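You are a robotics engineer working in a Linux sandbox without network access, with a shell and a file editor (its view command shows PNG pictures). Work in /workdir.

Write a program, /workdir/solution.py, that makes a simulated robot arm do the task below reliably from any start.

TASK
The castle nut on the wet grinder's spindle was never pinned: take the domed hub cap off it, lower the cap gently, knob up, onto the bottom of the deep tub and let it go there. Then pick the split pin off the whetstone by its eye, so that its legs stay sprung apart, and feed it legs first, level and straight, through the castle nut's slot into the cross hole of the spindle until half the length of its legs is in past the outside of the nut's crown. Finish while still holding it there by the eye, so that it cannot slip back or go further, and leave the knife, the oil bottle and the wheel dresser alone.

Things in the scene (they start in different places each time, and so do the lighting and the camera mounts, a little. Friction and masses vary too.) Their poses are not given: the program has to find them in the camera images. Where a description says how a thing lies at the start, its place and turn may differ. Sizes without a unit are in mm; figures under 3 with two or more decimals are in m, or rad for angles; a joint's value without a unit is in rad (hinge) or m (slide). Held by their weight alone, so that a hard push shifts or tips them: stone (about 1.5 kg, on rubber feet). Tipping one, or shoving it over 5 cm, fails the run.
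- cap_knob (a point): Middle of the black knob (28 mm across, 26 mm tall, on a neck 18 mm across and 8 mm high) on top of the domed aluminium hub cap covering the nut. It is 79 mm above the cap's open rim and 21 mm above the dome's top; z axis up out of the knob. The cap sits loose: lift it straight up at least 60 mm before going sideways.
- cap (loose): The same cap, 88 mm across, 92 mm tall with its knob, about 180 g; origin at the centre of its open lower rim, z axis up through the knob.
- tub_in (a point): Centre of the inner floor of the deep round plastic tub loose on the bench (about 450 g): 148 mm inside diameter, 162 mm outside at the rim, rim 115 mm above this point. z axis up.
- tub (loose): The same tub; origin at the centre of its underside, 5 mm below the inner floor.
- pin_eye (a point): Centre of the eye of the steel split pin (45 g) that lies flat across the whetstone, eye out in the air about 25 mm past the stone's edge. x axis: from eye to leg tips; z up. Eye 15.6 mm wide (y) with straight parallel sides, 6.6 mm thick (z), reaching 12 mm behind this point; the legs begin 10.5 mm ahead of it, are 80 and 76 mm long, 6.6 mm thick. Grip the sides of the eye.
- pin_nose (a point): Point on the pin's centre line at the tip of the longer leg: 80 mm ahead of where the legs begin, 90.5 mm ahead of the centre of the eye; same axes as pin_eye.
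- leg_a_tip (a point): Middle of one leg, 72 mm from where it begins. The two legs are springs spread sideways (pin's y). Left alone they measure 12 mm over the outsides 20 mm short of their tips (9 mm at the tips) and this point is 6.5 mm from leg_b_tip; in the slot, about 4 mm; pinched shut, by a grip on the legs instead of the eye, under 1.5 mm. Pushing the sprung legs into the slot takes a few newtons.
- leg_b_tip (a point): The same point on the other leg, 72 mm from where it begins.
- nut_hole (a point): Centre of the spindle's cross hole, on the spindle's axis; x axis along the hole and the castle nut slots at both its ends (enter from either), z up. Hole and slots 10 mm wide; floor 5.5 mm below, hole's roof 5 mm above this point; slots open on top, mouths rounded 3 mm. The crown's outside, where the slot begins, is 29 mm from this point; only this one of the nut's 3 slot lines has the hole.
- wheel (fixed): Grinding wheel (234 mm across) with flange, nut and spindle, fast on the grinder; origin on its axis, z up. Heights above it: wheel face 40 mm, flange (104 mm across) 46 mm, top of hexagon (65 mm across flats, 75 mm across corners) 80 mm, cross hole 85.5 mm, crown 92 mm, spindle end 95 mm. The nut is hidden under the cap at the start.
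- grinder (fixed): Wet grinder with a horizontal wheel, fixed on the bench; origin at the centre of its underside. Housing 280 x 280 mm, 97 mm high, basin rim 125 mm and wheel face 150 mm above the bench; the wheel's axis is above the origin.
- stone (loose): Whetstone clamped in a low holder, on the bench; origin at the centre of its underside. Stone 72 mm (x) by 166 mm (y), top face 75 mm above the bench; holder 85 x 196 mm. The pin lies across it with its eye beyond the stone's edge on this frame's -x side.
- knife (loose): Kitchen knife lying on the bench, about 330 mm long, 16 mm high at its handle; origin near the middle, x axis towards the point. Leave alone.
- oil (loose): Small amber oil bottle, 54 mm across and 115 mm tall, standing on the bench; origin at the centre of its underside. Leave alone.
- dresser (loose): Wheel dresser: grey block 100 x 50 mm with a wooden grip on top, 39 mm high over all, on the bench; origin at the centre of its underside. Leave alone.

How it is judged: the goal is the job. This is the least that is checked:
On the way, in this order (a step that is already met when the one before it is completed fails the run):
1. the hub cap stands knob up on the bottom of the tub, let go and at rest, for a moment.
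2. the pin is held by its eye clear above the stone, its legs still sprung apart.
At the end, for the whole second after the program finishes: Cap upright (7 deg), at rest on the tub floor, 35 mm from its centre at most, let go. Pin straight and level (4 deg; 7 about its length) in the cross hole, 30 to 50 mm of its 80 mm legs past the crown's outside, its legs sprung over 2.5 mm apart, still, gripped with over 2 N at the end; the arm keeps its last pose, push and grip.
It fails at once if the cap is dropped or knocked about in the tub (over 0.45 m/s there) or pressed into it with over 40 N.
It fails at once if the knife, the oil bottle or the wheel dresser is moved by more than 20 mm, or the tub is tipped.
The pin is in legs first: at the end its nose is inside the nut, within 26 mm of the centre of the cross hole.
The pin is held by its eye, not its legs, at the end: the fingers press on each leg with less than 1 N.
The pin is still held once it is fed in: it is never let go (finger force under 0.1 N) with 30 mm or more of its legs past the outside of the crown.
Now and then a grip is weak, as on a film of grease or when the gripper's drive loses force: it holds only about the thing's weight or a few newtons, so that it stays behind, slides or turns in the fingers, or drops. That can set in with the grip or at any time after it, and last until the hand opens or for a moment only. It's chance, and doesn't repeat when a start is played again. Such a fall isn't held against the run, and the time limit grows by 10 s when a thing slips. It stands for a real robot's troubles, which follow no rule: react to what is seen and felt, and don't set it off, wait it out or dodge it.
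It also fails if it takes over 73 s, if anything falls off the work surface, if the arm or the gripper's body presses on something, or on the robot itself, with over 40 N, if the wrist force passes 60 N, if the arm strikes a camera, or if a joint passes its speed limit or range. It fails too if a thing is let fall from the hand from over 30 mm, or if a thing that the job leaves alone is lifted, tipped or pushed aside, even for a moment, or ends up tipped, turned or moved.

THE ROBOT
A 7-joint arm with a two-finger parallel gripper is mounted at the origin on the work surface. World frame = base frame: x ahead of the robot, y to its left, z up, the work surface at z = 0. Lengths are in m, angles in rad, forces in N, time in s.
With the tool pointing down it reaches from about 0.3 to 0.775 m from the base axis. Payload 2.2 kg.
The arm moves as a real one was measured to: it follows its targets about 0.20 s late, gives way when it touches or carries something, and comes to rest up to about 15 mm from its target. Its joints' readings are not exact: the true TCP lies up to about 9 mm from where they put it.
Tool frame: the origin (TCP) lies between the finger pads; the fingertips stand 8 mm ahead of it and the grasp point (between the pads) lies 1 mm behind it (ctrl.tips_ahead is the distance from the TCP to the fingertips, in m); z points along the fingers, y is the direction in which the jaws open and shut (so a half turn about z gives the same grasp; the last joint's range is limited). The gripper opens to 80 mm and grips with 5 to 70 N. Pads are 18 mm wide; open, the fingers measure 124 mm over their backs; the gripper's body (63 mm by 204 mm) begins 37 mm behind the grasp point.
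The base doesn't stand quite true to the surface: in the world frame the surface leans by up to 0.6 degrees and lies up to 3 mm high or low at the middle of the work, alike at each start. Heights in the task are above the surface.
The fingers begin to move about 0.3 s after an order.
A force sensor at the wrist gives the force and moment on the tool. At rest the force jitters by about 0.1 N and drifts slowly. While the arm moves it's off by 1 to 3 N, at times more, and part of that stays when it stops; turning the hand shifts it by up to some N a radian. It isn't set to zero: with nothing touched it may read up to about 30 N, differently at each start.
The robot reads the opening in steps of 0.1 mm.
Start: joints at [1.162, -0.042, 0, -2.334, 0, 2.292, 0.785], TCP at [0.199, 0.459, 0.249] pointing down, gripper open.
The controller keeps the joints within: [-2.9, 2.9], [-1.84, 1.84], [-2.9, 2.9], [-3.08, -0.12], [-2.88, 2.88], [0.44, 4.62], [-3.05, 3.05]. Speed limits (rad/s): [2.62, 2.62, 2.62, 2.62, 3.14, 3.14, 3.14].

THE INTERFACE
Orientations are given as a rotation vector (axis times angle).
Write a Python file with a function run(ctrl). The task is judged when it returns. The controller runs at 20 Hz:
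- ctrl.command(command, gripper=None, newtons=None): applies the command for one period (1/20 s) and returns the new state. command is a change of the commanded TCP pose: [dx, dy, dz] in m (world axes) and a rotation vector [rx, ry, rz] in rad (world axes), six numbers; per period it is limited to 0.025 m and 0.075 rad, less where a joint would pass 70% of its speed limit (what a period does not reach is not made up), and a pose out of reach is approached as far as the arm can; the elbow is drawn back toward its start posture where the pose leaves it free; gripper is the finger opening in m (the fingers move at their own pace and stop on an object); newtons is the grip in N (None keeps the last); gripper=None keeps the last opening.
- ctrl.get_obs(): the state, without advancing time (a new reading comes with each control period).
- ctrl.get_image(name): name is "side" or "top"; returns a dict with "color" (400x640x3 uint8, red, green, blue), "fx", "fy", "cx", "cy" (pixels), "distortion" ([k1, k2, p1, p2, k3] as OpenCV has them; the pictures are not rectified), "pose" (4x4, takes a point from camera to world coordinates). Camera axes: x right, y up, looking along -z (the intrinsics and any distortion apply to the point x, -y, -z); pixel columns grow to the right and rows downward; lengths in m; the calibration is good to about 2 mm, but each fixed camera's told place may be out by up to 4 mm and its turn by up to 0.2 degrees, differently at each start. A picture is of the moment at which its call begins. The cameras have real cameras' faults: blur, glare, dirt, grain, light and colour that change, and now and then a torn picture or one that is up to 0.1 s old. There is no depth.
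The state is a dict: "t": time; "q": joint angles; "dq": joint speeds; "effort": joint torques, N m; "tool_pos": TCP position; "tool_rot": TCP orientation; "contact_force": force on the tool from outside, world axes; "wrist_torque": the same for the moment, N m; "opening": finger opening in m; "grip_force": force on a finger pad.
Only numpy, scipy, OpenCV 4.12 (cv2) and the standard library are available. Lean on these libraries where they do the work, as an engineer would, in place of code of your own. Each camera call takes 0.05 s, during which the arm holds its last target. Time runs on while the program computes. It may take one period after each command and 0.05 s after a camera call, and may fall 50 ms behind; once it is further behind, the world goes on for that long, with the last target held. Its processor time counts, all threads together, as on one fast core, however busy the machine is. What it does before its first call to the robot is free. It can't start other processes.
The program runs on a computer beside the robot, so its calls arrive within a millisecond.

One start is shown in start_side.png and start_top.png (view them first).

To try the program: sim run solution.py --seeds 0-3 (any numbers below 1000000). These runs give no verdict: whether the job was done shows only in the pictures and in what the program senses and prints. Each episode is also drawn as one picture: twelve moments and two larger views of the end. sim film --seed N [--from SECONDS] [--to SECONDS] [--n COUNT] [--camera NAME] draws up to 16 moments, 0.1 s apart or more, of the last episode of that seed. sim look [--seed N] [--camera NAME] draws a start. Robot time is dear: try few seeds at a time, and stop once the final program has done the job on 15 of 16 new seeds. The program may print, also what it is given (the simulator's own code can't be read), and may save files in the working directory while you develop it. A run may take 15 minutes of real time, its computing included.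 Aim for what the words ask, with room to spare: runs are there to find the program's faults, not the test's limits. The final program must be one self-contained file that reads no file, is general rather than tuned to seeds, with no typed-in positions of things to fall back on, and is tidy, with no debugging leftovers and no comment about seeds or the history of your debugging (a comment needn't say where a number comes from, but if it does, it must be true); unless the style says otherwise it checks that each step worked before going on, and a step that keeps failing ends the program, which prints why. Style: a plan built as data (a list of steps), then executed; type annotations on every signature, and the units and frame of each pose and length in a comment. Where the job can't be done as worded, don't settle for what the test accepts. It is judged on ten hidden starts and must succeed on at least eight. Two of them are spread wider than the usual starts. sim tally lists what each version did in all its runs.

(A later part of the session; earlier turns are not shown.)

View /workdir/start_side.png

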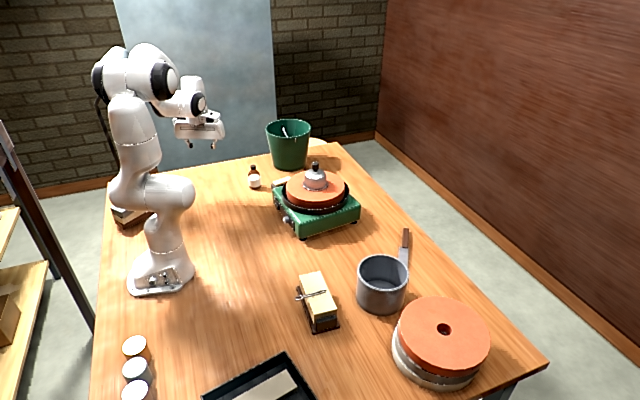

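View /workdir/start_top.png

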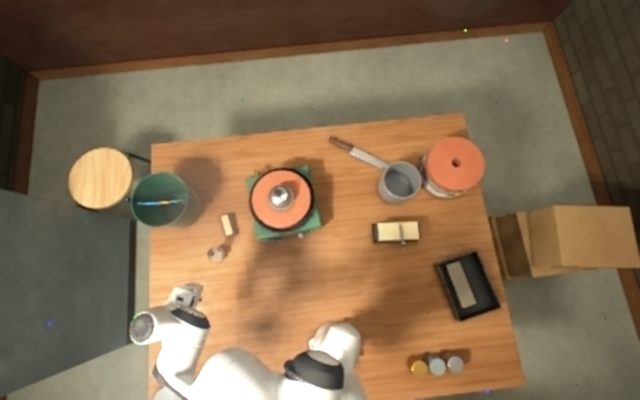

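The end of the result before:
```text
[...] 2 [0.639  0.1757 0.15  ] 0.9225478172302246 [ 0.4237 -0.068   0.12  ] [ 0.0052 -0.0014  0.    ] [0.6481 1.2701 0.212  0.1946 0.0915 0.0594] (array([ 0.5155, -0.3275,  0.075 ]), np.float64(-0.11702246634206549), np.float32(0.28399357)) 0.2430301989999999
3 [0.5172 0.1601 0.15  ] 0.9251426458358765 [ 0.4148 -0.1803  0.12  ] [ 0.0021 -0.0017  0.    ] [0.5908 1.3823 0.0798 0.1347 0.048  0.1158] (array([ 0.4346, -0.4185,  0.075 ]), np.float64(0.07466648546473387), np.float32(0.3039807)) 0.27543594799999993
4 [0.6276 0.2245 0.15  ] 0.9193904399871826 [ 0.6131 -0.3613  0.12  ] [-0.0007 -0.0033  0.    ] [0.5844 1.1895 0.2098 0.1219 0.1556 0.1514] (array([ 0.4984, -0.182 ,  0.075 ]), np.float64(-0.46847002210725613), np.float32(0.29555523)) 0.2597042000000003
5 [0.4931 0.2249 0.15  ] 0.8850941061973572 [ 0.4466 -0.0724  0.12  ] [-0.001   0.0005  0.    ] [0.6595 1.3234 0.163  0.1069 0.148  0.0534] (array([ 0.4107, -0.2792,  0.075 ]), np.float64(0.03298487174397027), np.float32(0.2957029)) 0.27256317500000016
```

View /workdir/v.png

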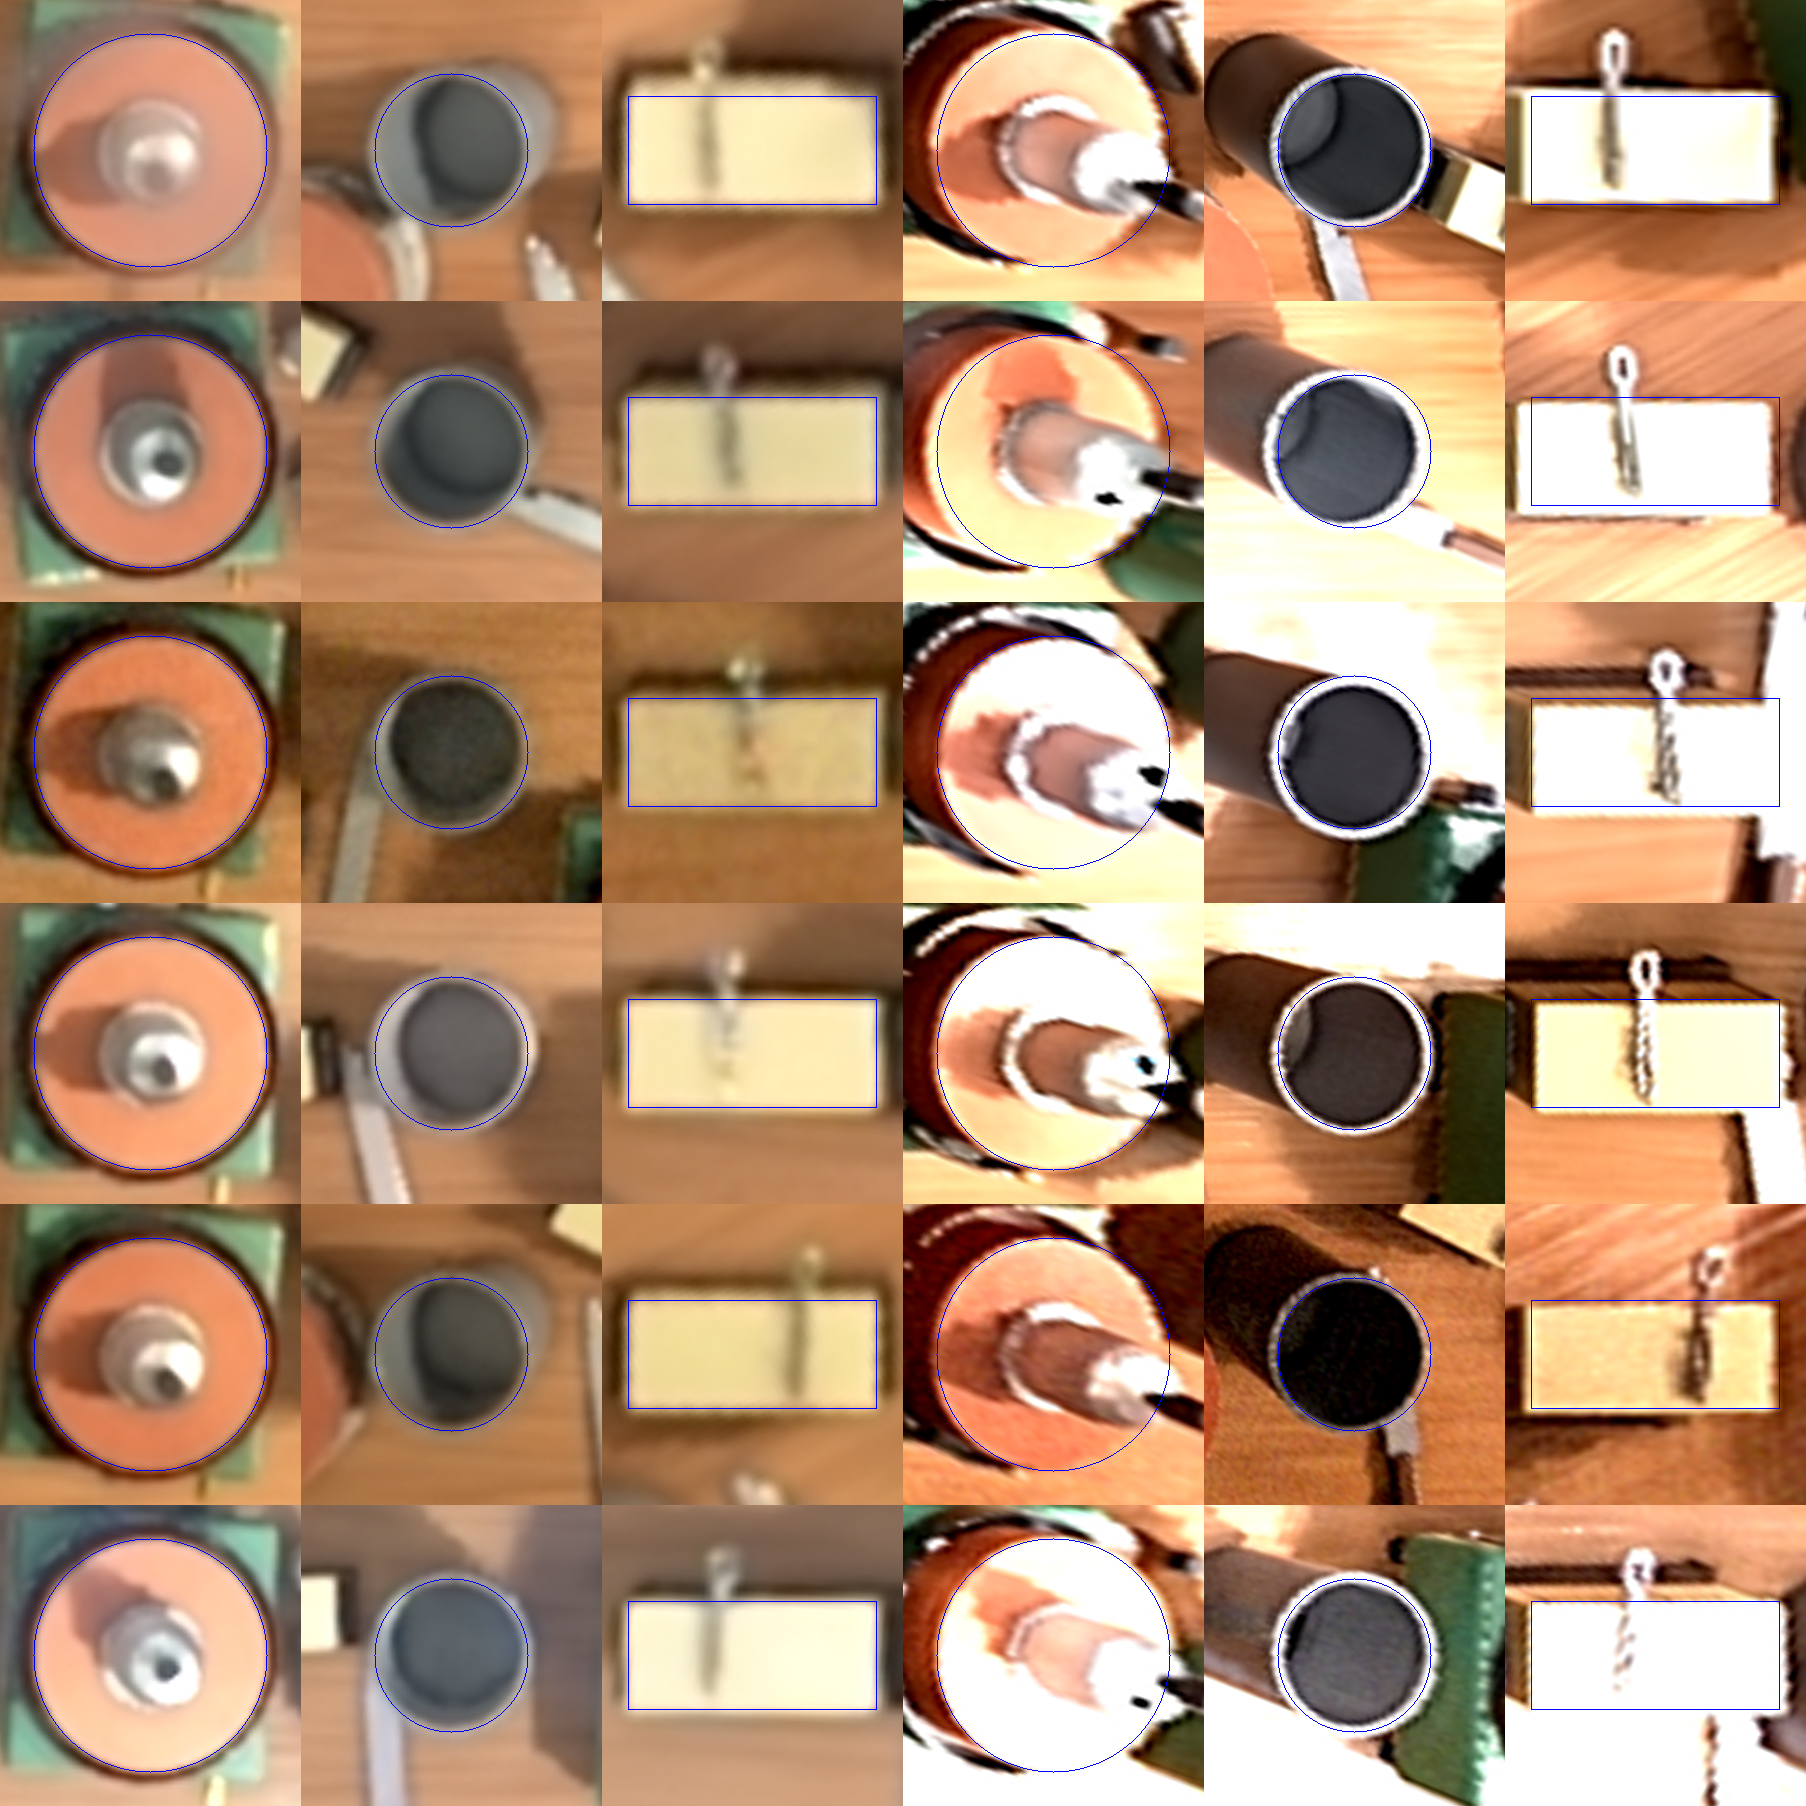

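```bash
cd /workdir; cat > e1.py <<'E'
import pickle
def down(yaw): return turn(yaw)@np.diag([1.,-1,-1])
def run(ctrl):
    log=[];ims={}
    def shots(tag):
        ims[tag]={n:[ctrl.get_image(n) for _ in range(5)] for n in('top','side')}
        return View(ims[tag]['top']),View(ims[tag]['side'])
    top,side=shots('start')
    w,_=find_wheel(top);tub=find_tub(top,side,w)[0][1]
    o=ctrl.get_obs();S=dict(p=o['tool_pos'].copy(),R=Rotation.from_rotvec(o['tool_rot']),o=o)
    def step(p,R=None,g=None,n=None):
        R=S['R'] if R is None else R
        S['o']=ctrl.command(np.r_[p-S['p'],(R*S['R'].inv()).as_rotvec()],g,n);S['p']=np.array(p);S['R']=R
        log.append(dict(S['o'],cp=S['p'],cr=R.as_rotvec()))
    def move(p,yaw,T,g=None):
        p0,R0=S['p'],S['R'];rv=(Rotation.from_matrix(down(yaw))*R0.inv()).as_rotvec();N=int(T*20)
        for i in range(1,N+1):
            s=.5-.5*np.cos(np.pi*i/N);step(p0+(p-p0)*s,Rotation.from_rotvec(rv*s)*R0,g)
    def wait(T,g=None,n=None):
        for _ in range(int(T*20)):step(S['p'],None,g,n)
    try:
        move(w+UP*.13,0,2.5,0.01);wait(1.5)
        for d in ([1,0,0],[-1,0,0],[0,1,0],[0,-1,0]):
            for i in range(20):step(S['p']+np.array(d)*.0006)
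            wait(.5)
        for i in range(40): step(S['p']+.12*(w+UP*.13-S['o']['tool_pos']))
        f0=S['o']['contact_force']
        for i in range(70):
            step(S['p']-UP*.001)
            if S['o']['contact_force'][2]-f0[2]>8:break
        wait(.5);z=S['o']['tool_pos'][2];print('knob top',z-.008)
        move(S['p']+UP*.025,0,.6);wait(1,.08)
        g=np.r_[w[:2],z-.008-.008]
        for i in range(40): step(S['p']+.12*(g-S['o']['tool_pos']))
        wait(1.6,0,30);print(S['o'])
        move(S['p']+UP*.1,0,1.5);wait(.5)
        move(np.r_[tub[:2],S['p'][2]],0,1.5);wait(1)
        shots('nut')
    finally:
        pickle.dump((log,ims),open('/workdir/data/e1_%d.pkl'%int(w[0]*1e4),'wb'))
E
cat p0_head.py p1_vis.py e1.py > dev.py; sim run dev.py --seeds 1-2
cat > pl.py <<'E'
import pickle,sys,numpy as np
from scipy.spatial.transform import Rotation as R
np.set_printoptions(precision=1,suppress=True,linewidth=200,floatmode='fixed',sign=' ')
log=pickle.load(open(sys.argv[1],'rb'))[0];a,b,k=map(float,sys.argv[2:5])
l=[o for o in log if a<=o['t']<=b];f0=l[0]['contact_force'];m0=l[0]['wrist_torque']
F=lambda v,n=1:' '.join(f'{x:.{n}f}' for x in v)
for o in l[::int(k)]: print(f"{o['t']:.2f}",'p',F(o['tool_pos']*1e3),'|e',F((o['cp']-o['tool_pos'])*1e3),'|r',F(np.degrees((R.from_rotvec(o['cr'])*R.from_rotvec(o['tool_rot']).inv()).as_rotvec())),'|F',F(o['contact_force']-f0),'|M',F(o['wrist_torque']-m0,2),'|g',F([o['opening']*1e3,o['grip_force']]))
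E
python3 pl.py data/e1_452*.pkl 0 40 3
```

```text
seed 1: ran (26.77 s, 0.17 s of it while the program computed)
  peaks (forces smoothed over 0.04 s; joint_speed as a share of its limit): {'wrist_N': 10.29, 'joint_speed': 0.3}
  printed:
    knob top 0.24857228575488294
    {'t': 20.4167, 'q': array([ 0.47342489, -0.00695384, -0.01454209, -2.31586563, -0.00843673,
            2.30069935,  1.25181937]), 'dq': array([ 0.00070721, -0.00089681,  0.00088462,  0.00171065, -0.00024461,
           -0.00013115,  0.00067077]), 'effort': array([ -0.09846425, -27.85288879,   1.12125392,  21.77713216,
             0.81966742,   2.66084339,  -0.08992541]), 'tool_pos': array([0.45414227, 0.22345439, 0.24028931]), 'tool_rot': array([ 3.13240221e+00, -2.95600528e-03, -7.20253993e-03]), 'contact_force': array([ -0.59348627, -10.48867115,  -4.482555  ]), 'wrist_torque': array([-0.20533166,  0.21223666, -0.14429196]), 'grip_force': 29.990006256848574, 'opening': 0.027135}
seed 2: ran (26.73 s, 0.13 s of it while the program computed)
  peaks (forces smoothed over 0.04 s; joint_speed as a share of its limit): {'wrist_N': 10.13, 'joint_speed': 0.36}
  printed:
    knob top 0.2502154121789973
    {'t': 20.4333, 'q': array([ 0.27799526,  0.43346876, -0.01642703, -1.68869321,  0.02035807,
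            2.11358337,  1.04192999]), 'dq': array([ 1.56030229e-03,  4.10783571e-04, -2.28624188e-03,  2.11121137e-03,
            1.85802732e-03,  4.91318883e-05, -1.80475199e-04]), 'effort': array([  0.12570139, -42.30524779,   1.44113996,  22.94900015,
            -0.3181617 ,   2.58977237,   0.04308205]), 'tool_pos': array([0.64070859, 0.17476858, 0.24233235]), 'tool_rot': array([-3.13358504,  0.0063688 ,  0.01707757]), 'contact_force': array([ -1.57157132,  -4.7016627 , -14.00673436]), 'wrist_torque': array([0.01996312, 0.13759068, 0.0135396 ]), 'grip_force': 29.940851368010044, 'opening': 0.027405}
seed 1 drawn, picture: /workdir/pics/film_8_1.png
seed 2 drawn, picture: /workdir/pics/film_8_2.png
2 run
0.67 p 198.8 458.9 249.6 |e 0.3 -0.2 0.0 |r 0.0 -0.0 -0.1 |F 0.0 0.0 0.0 |M 0.00 0.00 0.00 |g 80.5 0.0
0.82 p 198.8 458.9 249.6 |e 4.0 -3.7 0.5 |r -0.0 0.0 -1.0 |F -0.1 0.2 -0.2 |M 0.01 0.01 -0.01 |g 80.5 0.0
0.97 p 201.2 457.9 249.6 |e 9.7 -10.1 1.5 |r -0.0 -0.0 -2.9 |F -0.0 0.7 -0.1 |M 0.03 0.04 0.01 |g 78.3 0.0
1.12 p 209.5 453.5 248.9 |e 13.6 -17.0 3.6 |r 0.1 -0.1 -4.5 |F -0.9 0.0 -0.4 |M 0.03 0.03 0.01 |g 64.8 0.0
1.27 p 222.7 445.0 247.7 |e 16.2 -23.1 6.7 |r 0.2 -0.2 -5.8 |F 0.2 1.0 0.2 |M 0.04 0.02 0.01 |g 49.8 0.0
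1.42 p 239.3 432.3 248.1 |e 18.4 -27.9 8.6 |r 0.2 -0.3 -6.9 |F 0.8 0.2 -0.3 |M 0.05 0.02 0.00 |g 34.8 0.0
1.57 p 258.6 415.9 250.2 |e 20.4 -31.3 9.0 |r -0.0 -0.3 -7.7 |F -0.6 1.0 -0.7 |M 0.05 0.02 -0.01 |g 19.8 0.0
1.72 p 279.9 396.5 253.0 |e 22.1 -33.0 9.0 |r -0.2 -0.4 -8.3 |F -1.3 -0.4 -0.5 |M 0.04 0.01 -0.02 |g 10.5 0.0
1.87 p 302.5 375.0 256.1 |e 23.3 -33.6 8.7 |r -0.4 -0.5 -8.6 |F -0.8 0.4 3.7 |M 0.03 0.01 -0.03 |g 10.0 0.0
2.02 p 326.1 352.3 259.3 |e 23.5 -32.9 8.4 |r -0.6 -0.6 -8.6 |F -0.8 0.0 -0.6 |M 0.05 -0.02 -0.03 |g 10.0 0.0
2.17 p 349.1 328.7 261.6 |e 23.4 -30.6 8.8 |r -0.7 -0.5 -8.4 |F 0.7 0.9 -1.1 |M 0.02 -0.01 -0.04 |g 10.0 0.0
2.32 p 369.9 305.0 262.8 |e 23.9 -26.6 10.1 |r -0.8 -0.4 -7.9 |F 0.9 0.2 0.7 |M 0.03 -0.02 -0.03 |g 10.0 0.0
2.47 p 388.9 283.1 265.2 |e 23.8 -22.2 10.0 |r -1.0 -0.3 -7.2 |F -0.5 -1.0 -0.4 |M 0.01 -0.01 -0.04 |g 10.0 0.0
2.62 p 406.0 264.0 270.0 |e 22.5 -17.7 7.1 |r -1.2 -0.2 -6.3 |F 0.3 0.2 1.9 |M 0.02 -0.01 -0.03 |g 10.0 0.0
2.77 p 420.5 247.9 274.6 |e 20.1 -12.8 4.0 |r -1.3 0.1 -5.2 |F -1.7 -0.1 0.9 |M 0.01 -0.01 -0.03 |g 10.0 0.0
2.92 p 432.7 235.6 277.0 |e 16.1 -8.0 2.5 |r -1.3 0.2 -3.9 |F -1.5 -0.9 -0.1 |M 0.02 -0.01 -0.04 |g 10.0 0.0
3.07 p 441.8 227.3 277.6 |e 10.7 -3.3 2.3 |r -1.1 0.2 -2.5 |F -1.4 -0.3 -0.2 |M 0.03 -0.02 -0.03 |g 10.0 0.0
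3.22 p 447.3 222.7 277.5 |e 5.4 1.2 2.5 |r -1.0 0.2 -1.3 |F -0.4 -0.1 -0.3 |M 0.04 -0.02 -0.03 |g 10.0 0.0
3.37 p 449.2 221.5 277.2 |e 3.5 2.3 2.8 |r -0.9 0.2 -0.9 |F -1.3 -0.1 -0.1 |M 0.05 -0.01 -0.03 |g 10.0 0.0
3.52 p 449.2 222.2 277.1 |e 3.6 1.7 2.9 |r -0.8 0.2 -0.8 |F -1.5 0.2 -0.1 |M 0.07 0.00 -0.02 |g 10.0 0.0
3.67 p 449.0 222.5 277.2 |e 3.7 1.3 2.8 |r -0.8 0.2 -0.8 |F -1.1 0.3 -0.3 |M 0.07 0.01 -0.02 |g 10.0 0.0
3.82 p 449.1 222.4 277.2 |e 3.7 1.5 2.8 |r -0.7 0.3 -0.8 |F -0.7 0.3 -0.4 |M 0.06 0.01 -0.02 |g 10.0 0.0
3.97 p 449.1 222.2 277.3 |e 3.6 1.7 2.7 |r -0.7 0.3 -0.8 |F -0.9 0.3 -0.3 |M 0.07 0.00 -0.02 |g 10.0 0.0
4.12 p 449.2 222.1 277.3 |e 3.6 1.8 2.7 |r -0.7 0.3 -0.8 |F -1.0 0.4 -0.1 |M 0.07 0.00 -0.02 |g 10.0 0.0
4.27 p 449.2 222.0 277.3 |e 3.5 1.8 2.7 |r -0.6 0.3 -0.8 |F -1.1 0.3 -0.2 |M 0.06 0.01 -0.02 |g 10.0 0.0
4.42 p 449.2 222.0 277.3 |e 3.5 1.9 2.7 |r -0.6 0.3 -0.8 |F -1.0 0.3 -0.1 |M 0.08 0.01 -0.02 |g 10.0 0.0
4.57 p 449.3 221.9 277.3 |e 3.5 1.9 2.7 |r -0.5 0.4 -0.8 |F -1.1 0.3 -0.3 |M 0.07 0.01 -0.03 |g 10.0 0.0
4.72 p 449.3 221.9 277.3 |e 4.6 2.0 2.7 |r -0.5 0.4 -0.8 |F -1.2 0.3 -0.4 |M 0.07 0.02 -0.03 |g 10.0 0.0
4.87 p 449.8 221.7 277.5 |e 5.9 2.1 2.5 |r -0.5 0.4 -0.7 |F -0.9 0.2 -0.1 |M 0.07 0.02 -0.03 |g 10.0 0.0
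5.02 p 451.3 221.5 277.6 |e 6.2 2.3 2.4 |r -0.5 0.5 -0.6 |F -1.2 -0.3 0.3 |M 0.07 0.01 -0.04 |g 10.0 0.0
5.17 p 453.1 221.4 277.6 |e 6.2 2.4 2.4 |r -0.4 0.5 -0.5 |F -1.2 0.0 0.3 |M 0.08 0.01 -0.02 |g 10.0 0.0
5.32 p 454.9 221.4 277.6 |e 6.2 2.4 2.4 |r -0.4 0.5 -0.5 |F -1.3 0.1 0.4 |M 0.08 0.01 -0.02 |g 10.0 0.0
5.47 p 456.7 221.4 277.6 |e 6.2 2.4 2.4 |r -0.3 0.5 -0.4 |F -1.3 -0.1 0.2 |M 0.07 0.02 -0.03 |g 10.0 0.0
5.62 p 458.5 221.4 277.6 |e 6.2 2.4 2.4 |r -0.3 0.5 -0.3 |F -1.4 0.3 0.0 |M 0.08 0.02 -0.03 |g 10.0 0.0
5.77 p 460.2 221.4 277.6 |e 4.5 2.4 2.4 |r -0.2 0.6 -0.2 |F -1.3 0.1 0.0 |M 0.08 0.00 -0.04 |g 10.0 0.0
5.92 p 461.1 221.5 277.4 |e 3.7 2.3 2.6 |r -0.2 0.6 -0.2 |F -1.4 -0.1 -0.1 |M 0.07 0.01 -0.02 |g 10.0 0.0
6.07 p 461.2 221.6 277.3 |e 3.5 2.2 2.7 |r -0.2 0.5 -0.2 |F -1.3 -0.0 0.1 |M 0.09 0.01 -0.03 |g 10.0 0.0
6.22 p 461.2 221.7 277.3 |e 2.3 2.2 2.7 |r -0.1 0.6 -0.2 |F -1.4 0.0 0.1 |M 0.08 0.01 -0.03 |g 10.0 0.0
6.37 p 461.0 221.8 277.3 |e 0.7 2.0 2.7 |r -0.1 0.5 -0.2 |F -1.6 -0.1 -0.3 |M 0.07 0.01 -0.03 |g 10.0 0.0
6.52 p 460.5 222.4 277.2 |e -0.6 1.5 2.8 |r -0.1 0.5 -0.3 |F -1.3 -0.2 0.0 |M 0.08 0.00 -0.03 |g 10.0 0.0
6.67 p 460.0 222.9 277.1 |e -1.9 0.9 2.9 |r -0.0 0.4 -0.4 |F -1.2 -0.1 0.4 |M 0.08 0.01 -0.03 |g 10.0 0.0
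6.82 p 459.5 223.5 277.0 |e -3.2 0.4 3.0 |r -0.0 0.4 -0.5 |F -1.0 0.2 -0.3 |M 0.10 0.01 -0.02 |g 10.0 0.0
6.97 p 459.0 224.0 276.9 |e -4.5 -0.1 3.1 |r 0.0 0.3 -0.5 |F -1.0 0.2 0.4 |M 0.09 0.01 -0.02 |g 10.0 0.0
7.12 p 458.5 224.5 276.8 |e -5.8 -0.6 3.2 |r 0.1 0.3 -0.6 |F -1.2 0.3 0.2 |M 0.08 -0.00 -0.03 |g 10.0 0.0
7.27 p 458.1 225.0 276.8 |e -5.3 -1.2 3.2 |r 0.1 0.3 -0.7 |F -1.0 -0.3 0.0 |M 0.09 0.00 -0.03 |g 10.0 0.0
7.42 p 457.9 225.2 276.7 |e -5.2 -1.3 3.3 |r 0.1 0.2 -0.7 |F -1.2 -0.2 0.1 |M 0.08 -0.00 -0.03 |g 10.0 0.0
7.57 p 457.9 225.1 276.7 |e -5.2 -1.3 3.3 |r 0.1 0.2 -0.7 |F -1.3 -0.2 0.1 |M 0.09 -0.00 -0.03 |g 10.0 0.0
7.72 p 458.0 225.0 276.8 |e -5.3 0.0 3.2 |r 0.1 0.3 -0.7 |F -1.0 -0.2 0.3 |M 0.08 -0.01 -0.03 |g 10.0 0.0
7.87 p 457.7 225.5 276.8 |e -5.0 1.3 3.2 |r 0.1 0.3 -0.8 |F -1.2 -0.1 0.1 |M 0.07 -0.00 -0.02 |g 10.0 0.0
8.02 p 457.1 226.9 276.8 |e -4.4 1.8 3.2 |r 0.1 0.3 -0.9 |F -1.0 0.0 0.6 |M 0.09 -0.00 -0.04 |g 10.0 0.0
8.17 p 456.3 228.4 276.8 |e -3.6 2.1 3.2 |r 0.1 0.3 -1.0 |F -0.7 -0.1 0.1 |M 0.08 -0.00 -0.03 |g 10.0 0.0
8.32 p 455.6 229.9 276.8 |e -2.9 2.4 3.2 |r 0.2 0.3 -1.0 |F -1.4 -0.3 0.1 |M 0.09 0.01 -0.04 |g 10.0 0.0
8.47 p 454.9 231.3 276.8 |e -2.2 2.8 3.2 |r 0.2 0.3 -1.0 |F -1.0 -0.1 -0.2 |M 0.08 0.01 -0.04 |g 10.0 0.0
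8.62 p 454.2 232.6 276.8 |e -1.5 3.2 3.2 |r 0.2 0.3 -1.0 |F -1.1 0.2 -0.2 |M 0.08 0.00 -0.03 |g 10.0 0.0
8.77 p 453.5 233.9 276.8 |e -0.8 2.0 3.2 |r 0.2 0.3 -1.0 |F -0.9 -0.0 -0.0 |M 0.09 0.01 -0.03 |g 10.0 0.0
8.92 p 453.3 234.4 276.8 |e -0.5 1.4 3.2 |r 0.2 0.3 -1.0 |F -1.4 0.1 0.1 |M 0.09 0.00 -0.03 |g 10.0 0.0
9.07 p 453.3 234.3 276.8 |e -0.6 1.5 3.2 |r 0.2 0.3 -1.0 |F -1.2 0.1 0.1 |M 0.09 0.01 -0.02 |g 10.0 0.0
9.22 p 453.4 234.2 276.8 |e -0.6 0.4 3.2 |r 0.2 0.3 -1.0 |F -1.0 -0.1 0.3 |M 0.08 0.00 -0.03 |g 10.0 0.0
9.37 p 453.6 233.7 276.8 |e -0.9 -0.9 3.2 |r 0.2 0.3 -0.9 |F -1.1 -0.2 0.2 |M 0.10 0.00 -0.03 |g 10.0 0.0
9.52 p 454.2 232.5 276.8 |e -1.5 -1.5 3.2 |r 0.2 0.3 -0.8 |F -1.2 -0.0 0.2 |M 0.09 0.00 -0.02 |g 10.0 0.0
9.67 p 454.9 231.2 276.8 |e -2.2 -1.9 3.2 |r 0.2 0.3 -0.6 |F -0.8 -0.0 0.1 |M 0.09 0.01 -0.02 |g 10.0 0.0
9.82 p 455.5 230.0 276.8 |e -2.8 -2.5 3.2 |r 0.2 0.3 -0.5 |F -0.9 0.0 0.5 |M 0.09 0.01 -0.03 |g 10.0 0.0
9.97 p 456.1 228.7 276.8 |e -3.4 -3.1 3.2 |r 0.2 0.3 -0.3 |F -1.4 -0.1 -0.5 |M 0.09 0.01 -0.03 |g 10.0 0.0
10.12 p 456.8 227.5 276.8 |e -4.0 -3.7 3.2 |r 0.2 0.3 -0.1 |F -1.0 -0.2 0.2 |M 0.09 0.01 -0.03 |g 10.0 0.0
10.27 p 457.3 226.3 276.8 |e -4.6 -2.5 3.2 |r 0.2 0.3 0.0 |F -0.6 -0.3 0.2 |M 0.08 0.01 -0.02 |g 10.0 0.0
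10.42 p 457.6 225.8 276.8 |e -4.9 -2.0 3.2 |r 0.2 0.3 0.1 |F -0.9 0.1 -0.1 |M 0.09 -0.00 -0.03 |g 10.0 0.0
10.57 p 457.6 225.8 276.8 |e -4.9 -1.9 3.2 |r 0.2 0.3 0.1 |F -0.9 0.0 -0.0 |M 0.09 -0.00 -0.03 |g 10.0 0.0
10.72 p 457.6 225.7 276.8 |e -6.1 -2.4 4.0 |r 0.2 0.3 0.1 |F -1.0 -0.0 0.0 |M 0.09 -0.01 -0.03 |g 10.0 0.0
10.87 p 457.4 225.6 276.7 |e -7.6 -2.9 5.3 |r 0.2 0.2 0.1 |F -1.1 0.1 0.1 |M 0.09 -0.00 -0.03 |g 10.0 0.0
11.02 p 457.0 225.5 276.6 |e -8.8 -3.4 6.5 |r 0.3 0.1 0.1 |F -0.8 0.1 0.1 |M 0.09 -0.01 -0.03 |g 10.0 0.0
11.17 p 456.1 225.3 277.3 |e -9.3 -3.8 7.0 |r 0.3 0.1 0.0 |F -0.7 -0.1 -0.1 |M 0.08 -0.01 -0.02 |g 10.0 0.0
11.32 p 454.7 224.8 278.5 |e -9.1 -3.7 6.6 |r 0.3 0.1 0.0 |F -1.0 0.6 0.1 |M 0.09 -0.00 -0.03 |g 10.0 0.0
11.47 p 453.5 224.2 279.8 |e -8.4 -3.4 5.7 |r 0.3 0.1 0.0 |F -0.6 -0.2 -0.2 |M 0.08 0.00 -0.03 |g 10.0 0.0
11.62 p 452.6 223.8 280.5 |e -7.6 -3.1 5.0 |r 0.3 0.1 0.0 |F -1.3 -0.1 -0.2 |M 0.09 0.00 -0.03 |g 10.0 0.0
11.77 p 452.1 223.6 280.6 |e -7.0 -2.8 4.6 |r 0.3 0.1 0.0 |F -0.8 -0.1 -0.0 |M 0.09 0.00 -0.03 |g 10.0 0.0
11.92 p 451.9 223.5 280.5 |e -6.6 -2.6 4.6 |r 0.3 0.1 0.0 |F -1.1 -0.1 -0.2 |M 0.09 0.00 -0.03 |g 10.0 0.0
12.07 p 451.9 223.4 280.4 |e -6.2 -2.4 4.5 |r 0.3 0.1 0.0 |F -0.9 -0.5 -0.2 |M 0.09 -0.00 -0.03 |g 10.0 0.0
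12.22 p 451.9 223.4 280.4 |e -6.0 -2.3 4.3 |r 0.3 0.1 0.0 |F -0.8 -0.2 -0.1 |M 0.09 0.00 -0.03 |g 10.0 0.0
12.37 p 451.9 223.4 280.4 |e -5.7 -2.1 4.2 |r 0.3 0.1 0.0 |F -1.0 -0.2 -0.2 |M 0.09 0.00 -0.03 |g 10.0 0.0
12.52 p 451.9 223.4 280.4 |e -5.4 -1.9 4.0 |r 0.3 0.1 0.0 |F -1.0 -0.2 -0.0 |M 0.09 0.00 -0.02 |g 10.0 0.0
12.67 p 451.9 223.4 280.4 |e -5.1 -1.8 2.9 |r 0.3 0.1 0.0 |F -0.9 -0.2 -0.1 |M 0.08 0.00 -0.03 |g 10.0 0.0
12.82 p 451.8 223.4 280.3 |e -5.0 -1.8 0.1 |r 0.3 0.1 0.0 |F -0.7 -0.1 0.1 |M 0.10 -0.01 -0.03 |g 10.0 0.0
12.97 p 450.8 222.8 279.0 |e -4.0 -1.3 -1.6 |r 0.4 -0.1 0.0 |F -0.8 0.1 0.3 |M 0.10 -0.01 -0.02 |g 10.0 0.0
13.12 p 449.3 222.1 277.0 |e -2.6 -0.5 -2.7 |r 0.5 -0.3 0.0 |F -1.0 0.5 0.3 |M 0.09 -0.02 -0.03 |g 10.0 0.0
13.27 p 447.8 221.4 275.1 |e -1.1 0.2 -3.8 |r 0.6 -0.5 0.0 |F -0.5 0.6 0.1 |M 0.10 -0.03 -0.02 |g 10.0 0.0
13.42 p 446.5 220.7 273.2 |e 0.2 0.9 -4.9 |r 0.7 -0.7 0.0 |F -1.1 -0.3 0.1 |M 0.10 -0.03 -0.03 |g 10.0 0.0
13.57 p 445.9 220.4 271.1 |e 0.9 1.2 -5.8 |r 0.7 -0.7 0.0 |F -0.9 -0.1 0.5 |M 0.10 -0.02 -0.02 |g 10.0 0.0
13.72 p 445.6 220.3 268.3 |e 1.1 1.3 -5.9 |r 0.7 -0.7 0.0 |F -1.3 -0.1 -0.3 |M 0.10 -0.03 -0.02 |g 10.0 0.0
13.87 p 445.6 220.2 265.1 |e 1.2 1.3 -5.8 |r 0.7 -0.7 0.0 |F -0.7 0.2 -0.3 |M 0.10 -0.02 -0.02 |g 10.0 0.0
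14.02 p 445.6 220.2 262.0 |e 1.1 1.3 -5.7 |r 0.7 -0.7 0.0 |F -0.9 -0.3 -0.3 |M 0.10 -0.02 -0.02 |g 10.0 0.0
14.17 p 445.7 220.2 259.0 |e 1.1 1.3 -5.7 |r 0.7 -0.7 0.0 |F -0.6 0.0 1.1 |M 0.11 -0.02 -0.03 |g 10.0 0.0
14.32 p 445.8 220.3 256.8 |e 0.9 1.2 -6.5 |r 0.7 -0.7 0.0 |F -2.6 -0.6 3.7 |M -0.03 0.24 -0.03 |g 10.0 1.5
14.47 p 446.1 220.5 256.8 |e 0.6 1.1 -9.5 |r 0.6 -0.6 0.0 |F -2.8 -0.3 4.1 |M -0.04 0.29 -0.03 |g 10.0 2.1
14.62 p 446.4 220.7 256.7 |e 0.3 0.9 -12.4 |r 0.6 -0.4 0.0 |F -3.2 -0.7 6.3 |M -0.12 0.44 -0.04 |g 10.0 3.2
14.77 p 446.6 220.8 256.6 |e 0.1 0.8 -14.3 |r 0.5 -0.4 0.0 |F -4.2 -1.4 8.9 |M -0.24 0.70 -0.02 |g 10.0 4.4
14.92 p 446.6 220.8 256.6 |e 0.1 0.8 -14.2 |r 0.5 -0.4 0.0 |F -4.6 -1.5 9.5 |M -0.27 0.77 -0.03 |g 10.0 4.8
15.07 p 446.6 220.8 256.6 |e 0.1 0.8 -14.2 |r 0.5 -0.4 0.0 |F -4.6 -1.5 9.6 |M -0.28 0.77 -0.02 |g 10.0 4.8
15.22 p 446.6 220.8 256.6 |e 0.1 0.8 -14.2 |r 0.5 -0.4 0.0 |F -4.7 -1.5 9.5 |M -0.28 0.78 -0.03 |g 10.0 4.7
15.37 p 446.6 220.8 256.6 |e 0.1 0.8 -10.6 |r 0.5 -0.4 0.0 |F -4.6 -1.7 9.6 |M -0.29 0.76 -0.02 |g 10.0 4.8
15.52 p 446.6 220.8 256.7 |e 0.1 0.8 -1.8 |r 0.5 -0.3 0.0 |F -4.1 -1.3 7.4 |M -0.23 0.65 -0.03 |g 10.0 3.7
15.67 p 446.7 220.8 256.9 |e 0.1 0.8 6.8 |r 0.5 -0.3 0.0 |F -3.3 -0.9 2.5 |M -0.12 0.42 -0.03 |g 10.0 1.4
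15.82 p 446.7 220.8 257.2 |e 0.0 0.7 10.1 |r 0.5 -0.3 0.0 |F -1.2 0.1 -0.6 |M 0.09 -0.00 -0.03 |g 10.0 0.0
15.97 p 447.2 221.0 258.6 |e -0.4 0.5 8.7 |r 0.4 -0.1 0.0 |F -1.4 -0.1 0.2 |M 0.09 -0.00 -0.03 |g 10.0 0.0
16.12 p 447.3 221.1 259.6 |e -0.6 0.4 7.7 |r 0.4 -0.0 0.0 |F -1.4 -0.3 -0.0 |M 0.09 -0.00 -0.03 |g 10.0 0.0
16.27 p 447.4 221.2 259.8 |e -0.6 0.4 7.6 |r 0.4 -0.0 0.0 |F -1.4 -0.1 0.1 |M 0.09 -0.01 -0.02 |g 20.8 0.0
16.42 p 447.4 221.1 259.8 |e -0.6 0.4 7.6 |r 0.4 -0.0 0.0 |F -1.2 -0.1 -0.0 |M 0.09 -0.01 -0.03 |g 35.6 0.0
16.57 p 447.4 221.1 259.8 |e -0.6 0.4 7.6 |r 0.4 -0.0 0.0 |F -1.4 -0.2 0.1 |M 0.08 0.00 -0.03 |g 50.6 0.0
16.72 p 447.4 221.1 259.8 |e -0.6 0.4 7.6 |r 0.4 -0.0 0.0 |F -1.3 -0.0 0.1 |M 0.09 -0.01 -0.03 |g 65.6 0.0
16.87 p 447.4 221.1 259.8 |e 0.0 0.8 5.3 |r 0.4 -0.0 0.0 |F -1.2 -0.3 0.1 |M 0.09 -0.00 -0.03 |g 78.4 0.0
17.02 p 447.4 221.1 259.8 |e 1.9 1.7 -1.7 |r 0.4 -0.0 0.0 |F -1.3 -0.1 0.0 |M 0.09 -0.01 -0.03 |g 79.9 0.0
17.17 p 447.3 221.1 259.2 |e 4.0 2.7 -7.9 |r 0.4 -0.1 0.0 |F -1.1 0.2 0.5 |M 0.09 -0.01 -0.02 |g 80.1 0.0
17.32 p 447.2 221.0 255.1 |e 6.1 3.8 -10.2 |r 0.6 -0.4 0.0 |F -0.8 -0.5 -0.5 |M 0.09 0.01 -0.02 |g 80.1 0.0
17.47 p 448.5 221.7 248.6 |e 6.6 4.1 -8.2 |r 0.6 -0.5 0.0 |F -0.5 0.0 0.1 |M 0.10 -0.01 -0.03 |g 80.1 0.0
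17.62 p 449.9 222.3 242.3 |e 6.6 4.2 -4.0 |r 0.7 -0.6 0.0 |F -1.3 0.4 -0.4 |M 0.10 -0.03 -0.02 |g 80.1 0.0
17.77 p 450.7 222.7 238.3 |e 6.7 4.3 -0.0 |r 0.7 -0.6 0.0 |F -1.4 0.2 -0.1 |M 0.11 -0.03 -0.02 |g 80.1 0.0
17.92 p 451.0 222.9 237.1 |e 7.1 4.5 2.2 |r 0.7 -0.7 0.0 |F -0.7 0.4 0.0 |M 0.10 -0.02 -0.02 |g 80.1 0.0
18.07 p 451.6 223.3 237.8 |e 7.0 4.4 2.7 |r 0.7 -0.6 -0.0 |F -0.8 0.4 0.3 |M 0.10 -0.01 -0.03 |g 80.1 0.0
18.22 p 452.6 223.8 239.0 |e 6.3 4.0 2.3 |r 0.6 -0.4 -0.0 |F -0.8 -0.2 0.6 |M 0.10 -0.02 -0.03 |g 80.1 0.0
18.37 p 453.3 224.2 239.8 |e 5.5 3.6 1.9 |r 0.6 -0.3 -0.0 |F -0.8 -0.3 0.3 |M 0.10 -0.02 -0.03 |g 80.1 0.0
18.52 p 453.6 224.3 240.2 |e 5.0 3.4 1.8 |r 0.5 -0.3 -0.0 |F -1.2 -0.1 0.2 |M 0.10 -0.01 -0.03 |g 80.1 0.0
18.67 p 453.6 224.3 240.2 |e 4.7 3.2 1.9 |r 0.5 -0.3 -0.0 |F -1.2 -0.2 -0.0 |M 0.10 -0.01 -0.02 |g 80.1 0.0
18.82 p 453.6 224.3 240.2 |e 4.3 3.0 2.1 |r 0.5 -0.3 -0.0 |F -1.2 -0.2 0.0 |M 0.10 -0.01 -0.04 |g 80.1 0.0
18.97 p 453.6 224.3 240.2 |e 4.3 3.0 2.1 |r 0.5 -0.3 -0.0 |F -1.2 -0.2 0.1 |M 0.10 -0.01 -0.04 |g 80.1 0.0
19.12 p 453.6 224.3 240.2 |e 4.3 3.0 2.1 |r 0.5 -0.3 -0.0 |F -1.3 -0.1 0.0 |M 0.10 -0.01 -0.04 |g 80.1 0.0
19.27 p 453.6 224.3 240.2 |e 4.3 3.0 2.1 |r 0.5 -0.3 -0.0 |F -1.3 -0.4 0.1 |M 0.10 -0.01 -0.03 |g 69.1 0.0
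19.42 p 453.6 224.3 240.2 |e 4.3 3.0 2.1 |r 0.5 -0.3 -0.0 |F -1.1 -0.2 0.0 |M 0.10 -0.02 -0.03 |g 54.4 0.0
19.57 p 453.6 224.3 240.2 |e 4.3 3.0 2.1 |r 0.5 -0.3 -0.0 |F -1.2 -0.3 0.2 |M 0.10 0.00 -0.03 |g 39.3 0.0
19.72 p 454.1 223.6 240.3 |e 3.9 3.7 2.0 |r 0.5 -0.3 0.1 |F -2.5 -0.9 -0.0 |M 0.05 0.20 -0.03 |g 27.1 30.0
19.87 p 454.1 223.5 240.3 |e 3.8 3.9 2.0 |r 0.5 -0.3 0.1 |F -2.0 -1.2 -0.3 |M -0.10 0.16 -0.03 |g 27.1 30.0
20.02 p 454.1 223.5 240.3 |e 3.8 3.9 2.0 |r 0.5 -0.3 0.1 |F -2.0 -1.2 -0.2 |M -0.09 0.16 -0.03 |g 27.1 30.0
20.17 p 454.1 223.5 240.3 |e 3.8 3.9 2.0 |r 0.5 -0.3 0.1 |F -2.1 -1.2 -0.4 |M -0.09 0.16 -0.03 |g 27.1 30.0
20.32 p 454.1 223.5 240.3 |e 3.8 3.9 2.0 |r 0.5 -0.3 0.1 |F -2.1 -1.2 -0.3 |M -0.11 0.16 -0.03 |g 27.1 30.0
20.47 p 454.1 223.5 240.3 |e 3.8 3.9 2.3 |r 0.5 -0.3 0.1 |F -2.1 -1.3 -0.2 |M -0.10 0.17 -0.03 |g 27.1 30.0
20.62 p 454.1 223.5 240.3 |e 3.8 3.9 6.3 |r 0.5 -0.3 0.1 |F -2.1 -1.3 -0.2 |M -0.10 0.15 -0.03 |g 27.1 30.0
20.77 p 454.3 223.5 240.4 |e 3.7 3.8 14.7 |r 0.5 -0.2 0.1 |F -1.7 -1.0 -2.1 |M -0.05 0.11 -0.03 |g 27.1 30.0
20.92 p 455.2 224.2 242.3 |e 2.8 3.1 25.0 |r 0.5 -0.2 0.1 |F -2.1 -1.1 -3.2 |M 0.01 0.10 -0.03 |g 27.1 30.0
21.07 p 456.3 224.9 249.2 |e 1.6 2.4 32.6 |r 0.6 -0.5 0.1 |F -2.2 -1.4 -2.8 |M -0.13 0.24 -0.03 |g 27.1 30.0
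21.22 p 456.9 225.2 262.0 |e 1.0 2.2 35.4 |r 0.7 -0.6 0.1 |F -2.9 -1.0 -3.3 |M -0.14 0.25 -0.02 |g 27.1 30.0
21.37 p 457.7 225.6 278.6 |e 0.2 1.7 34.0 |r 0.6 -0.5 0.1 |F -0.9 -0.9 -2.4 |M 0.09 -0.05 -0.03 |g 27.1 30.0
21.52 p 459.0 226.5 296.0 |e -1.1 0.8 29.7 |r 0.5 -0.2 0.1 |F -1.5 0.3 -2.9 |M 0.11 -0.02 -0.03 |g 27.1 30.0
21.67 p 459.2 226.7 310.6 |e -1.2 0.6 25.0 |r 0.4 -0.1 0.1 |F -0.9 0.0 -1.7 |M 0.09 -0.00 -0.03 |g 27.1 30.0
21.82 p 459.1 226.6 321.5 |e -1.1 0.7 19.7 |r 0.4 -0.1 0.1 |F -0.9 0.2 -1.5 |M 0.09 -0.01 -0.03 |g 27.1 30.0
21.97 p 459.1 226.6 328.2 |e -1.1 0.7 14.0 |r 0.4 -0.0 0.1 |F -1.5 -0.3 -2.5 |M 0.09 -0.00 -0.02 |g 27.1 30.0
22.12 p 459.1 226.7 330.5 |e -1.2 0.7 11.8 |r 0.4 -0.0 0.1 |F -0.8 0.1 -2.4 |M 0.09 0.00 -0.02 |g 27.1 30.0
22.27 p 459.0 226.6 330.4 |e -1.0 0.7 11.8 |r 0.4 -0.1 0.1 |F -0.7 -0.1 -2.5 |M 0.09 0.00 -0.03 |g 27.1 30.0
22.42 p 459.0 226.6 330.4 |e -1.0 0.8 11.8 |r 0.4 -0.1 0.1 |F -1.0 0.0 -2.4 |M 0.09 -0.01 -0.03 |g 27.1 30.0
22.57 p 459.0 226.5 330.4 |e 0.7 -10.3 11.9 |r 0.4 -0.1 0.1 |F -1.0 0.3 -2.5 |M 0.13 0.00 -0.04 |g 27.1 30.0
22.72 p 460.6 222.0 330.5 |e 4.0 -38.1 11.8 |r 0.5 -0.2 0.4 |F -1.7 0.5 -2.3 |M 0.27 0.06 -0.03 |g 27.1 30.0
22.87 p 468.4 199.5 331.7 |e 3.9 -66.1 10.6 |r 0.4 -0.4 0.6 |F -0.6 1.8 -2.1 |M 0.35 0.02 -0.02 |g 27.1 30.0
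23.02 p 480.0 152.8 332.5 |e 2.0 -82.8 9.8 |r 0.1 -0.6 0.9 |F -0.0 2.1 -2.6 |M 0.27 -0.02 -0.03 |g 27.1 30.0
23.17 p 491.1 87.6 333.2 |e 1.6 -87.9 9.0 |r -0.1 -0.6 1.2 |F 1.1 -0.4 -3.1 |M 0.14 -0.04 -0.02 |g 27.1 30.0
23.32 p 498.1 14.6 333.4 |e 5.4 -85.3 8.9 |r -0.4 -0.6 1.4 |F -1.3 0.5 -0.9 |M 0.02 -0.12 -0.03 |g 27.1 30.0
23.47 p 498.3 -56.8 334.1 |e 14.9 -77.4 8.2 |r -0.8 -0.3 1.4 |F -0.4 -1.7 -2.8 |M -0.03 0.02 -0.02 |g 27.1 30.0
23.62 p 500.8 -121.7 337.4 |e 20.1 -62.8 4.9 |r -0.5 0.3 1.3 |F -1.1 -1.9 -1.7 |M -0.06 0.05 -0.02 |g 27.1 30.0
23.77 p 506.0 -175.5 338.9 |e 19.9 -41.4 3.4 |r 0.5 0.6 1.0 |F -0.3 -1.6 -1.9 |M -0.12 0.04 -0.03 |g 27.1 30.0
23.92 p 512.2 -211.3 337.6 |e 15.3 -16.8 4.7 |r 1.0 0.4 0.9 |F -1.5 -2.5 -2.1 |M -0.09 0.02 -0.04 |g 27.1 30.0
24.07 p 517.7 -228.3 335.1 |e 9.9 0.2 7.1 |r 1.3 0.0 0.8 |F -1.3 -1.0 -2.9 |M -0.08 0.01 -0.04 |g 27.1 30.0
24.22 p 521.6 -229.8 333.5 |e 5.9 1.7 8.7 |r 1.4 -0.3 0.6 |F -1.2 0.1 -2.1 |M 0.06 -0.01 -0.03 |g 27.1 30.0
24.37 p 523.7 -227.2 333.7 |e 3.8 -0.9 8.6 |r 1.4 -0.3 0.2 |F -0.8 0.1 -2.7 |M 0.12 -0.00 -0.02 |g 27.1 30.0
24.52 p 524.2 -226.8 334.1 |e 3.4 -1.3 8.2 |r 1.3 -0.3 0.2 |F -0.9 0.3 -2.7 |M 0.09 0.01 -0.02 |g 27.1 30.0
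24.67 p 524.1 -227.3 334.1 |e 3.5 -0.8 8.1 |r 1.3 -0.3 0.2 |F -1.0 0.1 -2.5 |M 0.08 0.01 -0.02 |g 27.1 30.0
24.82 p 524.0 -227.5 334.0 |e 3.5 -0.6 8.3 |r 1.2 -0.3 0.3 |F -1.1 0.1 -2.4 |M 0.08 0.00 -0.02 |g 27.1 30.0
```

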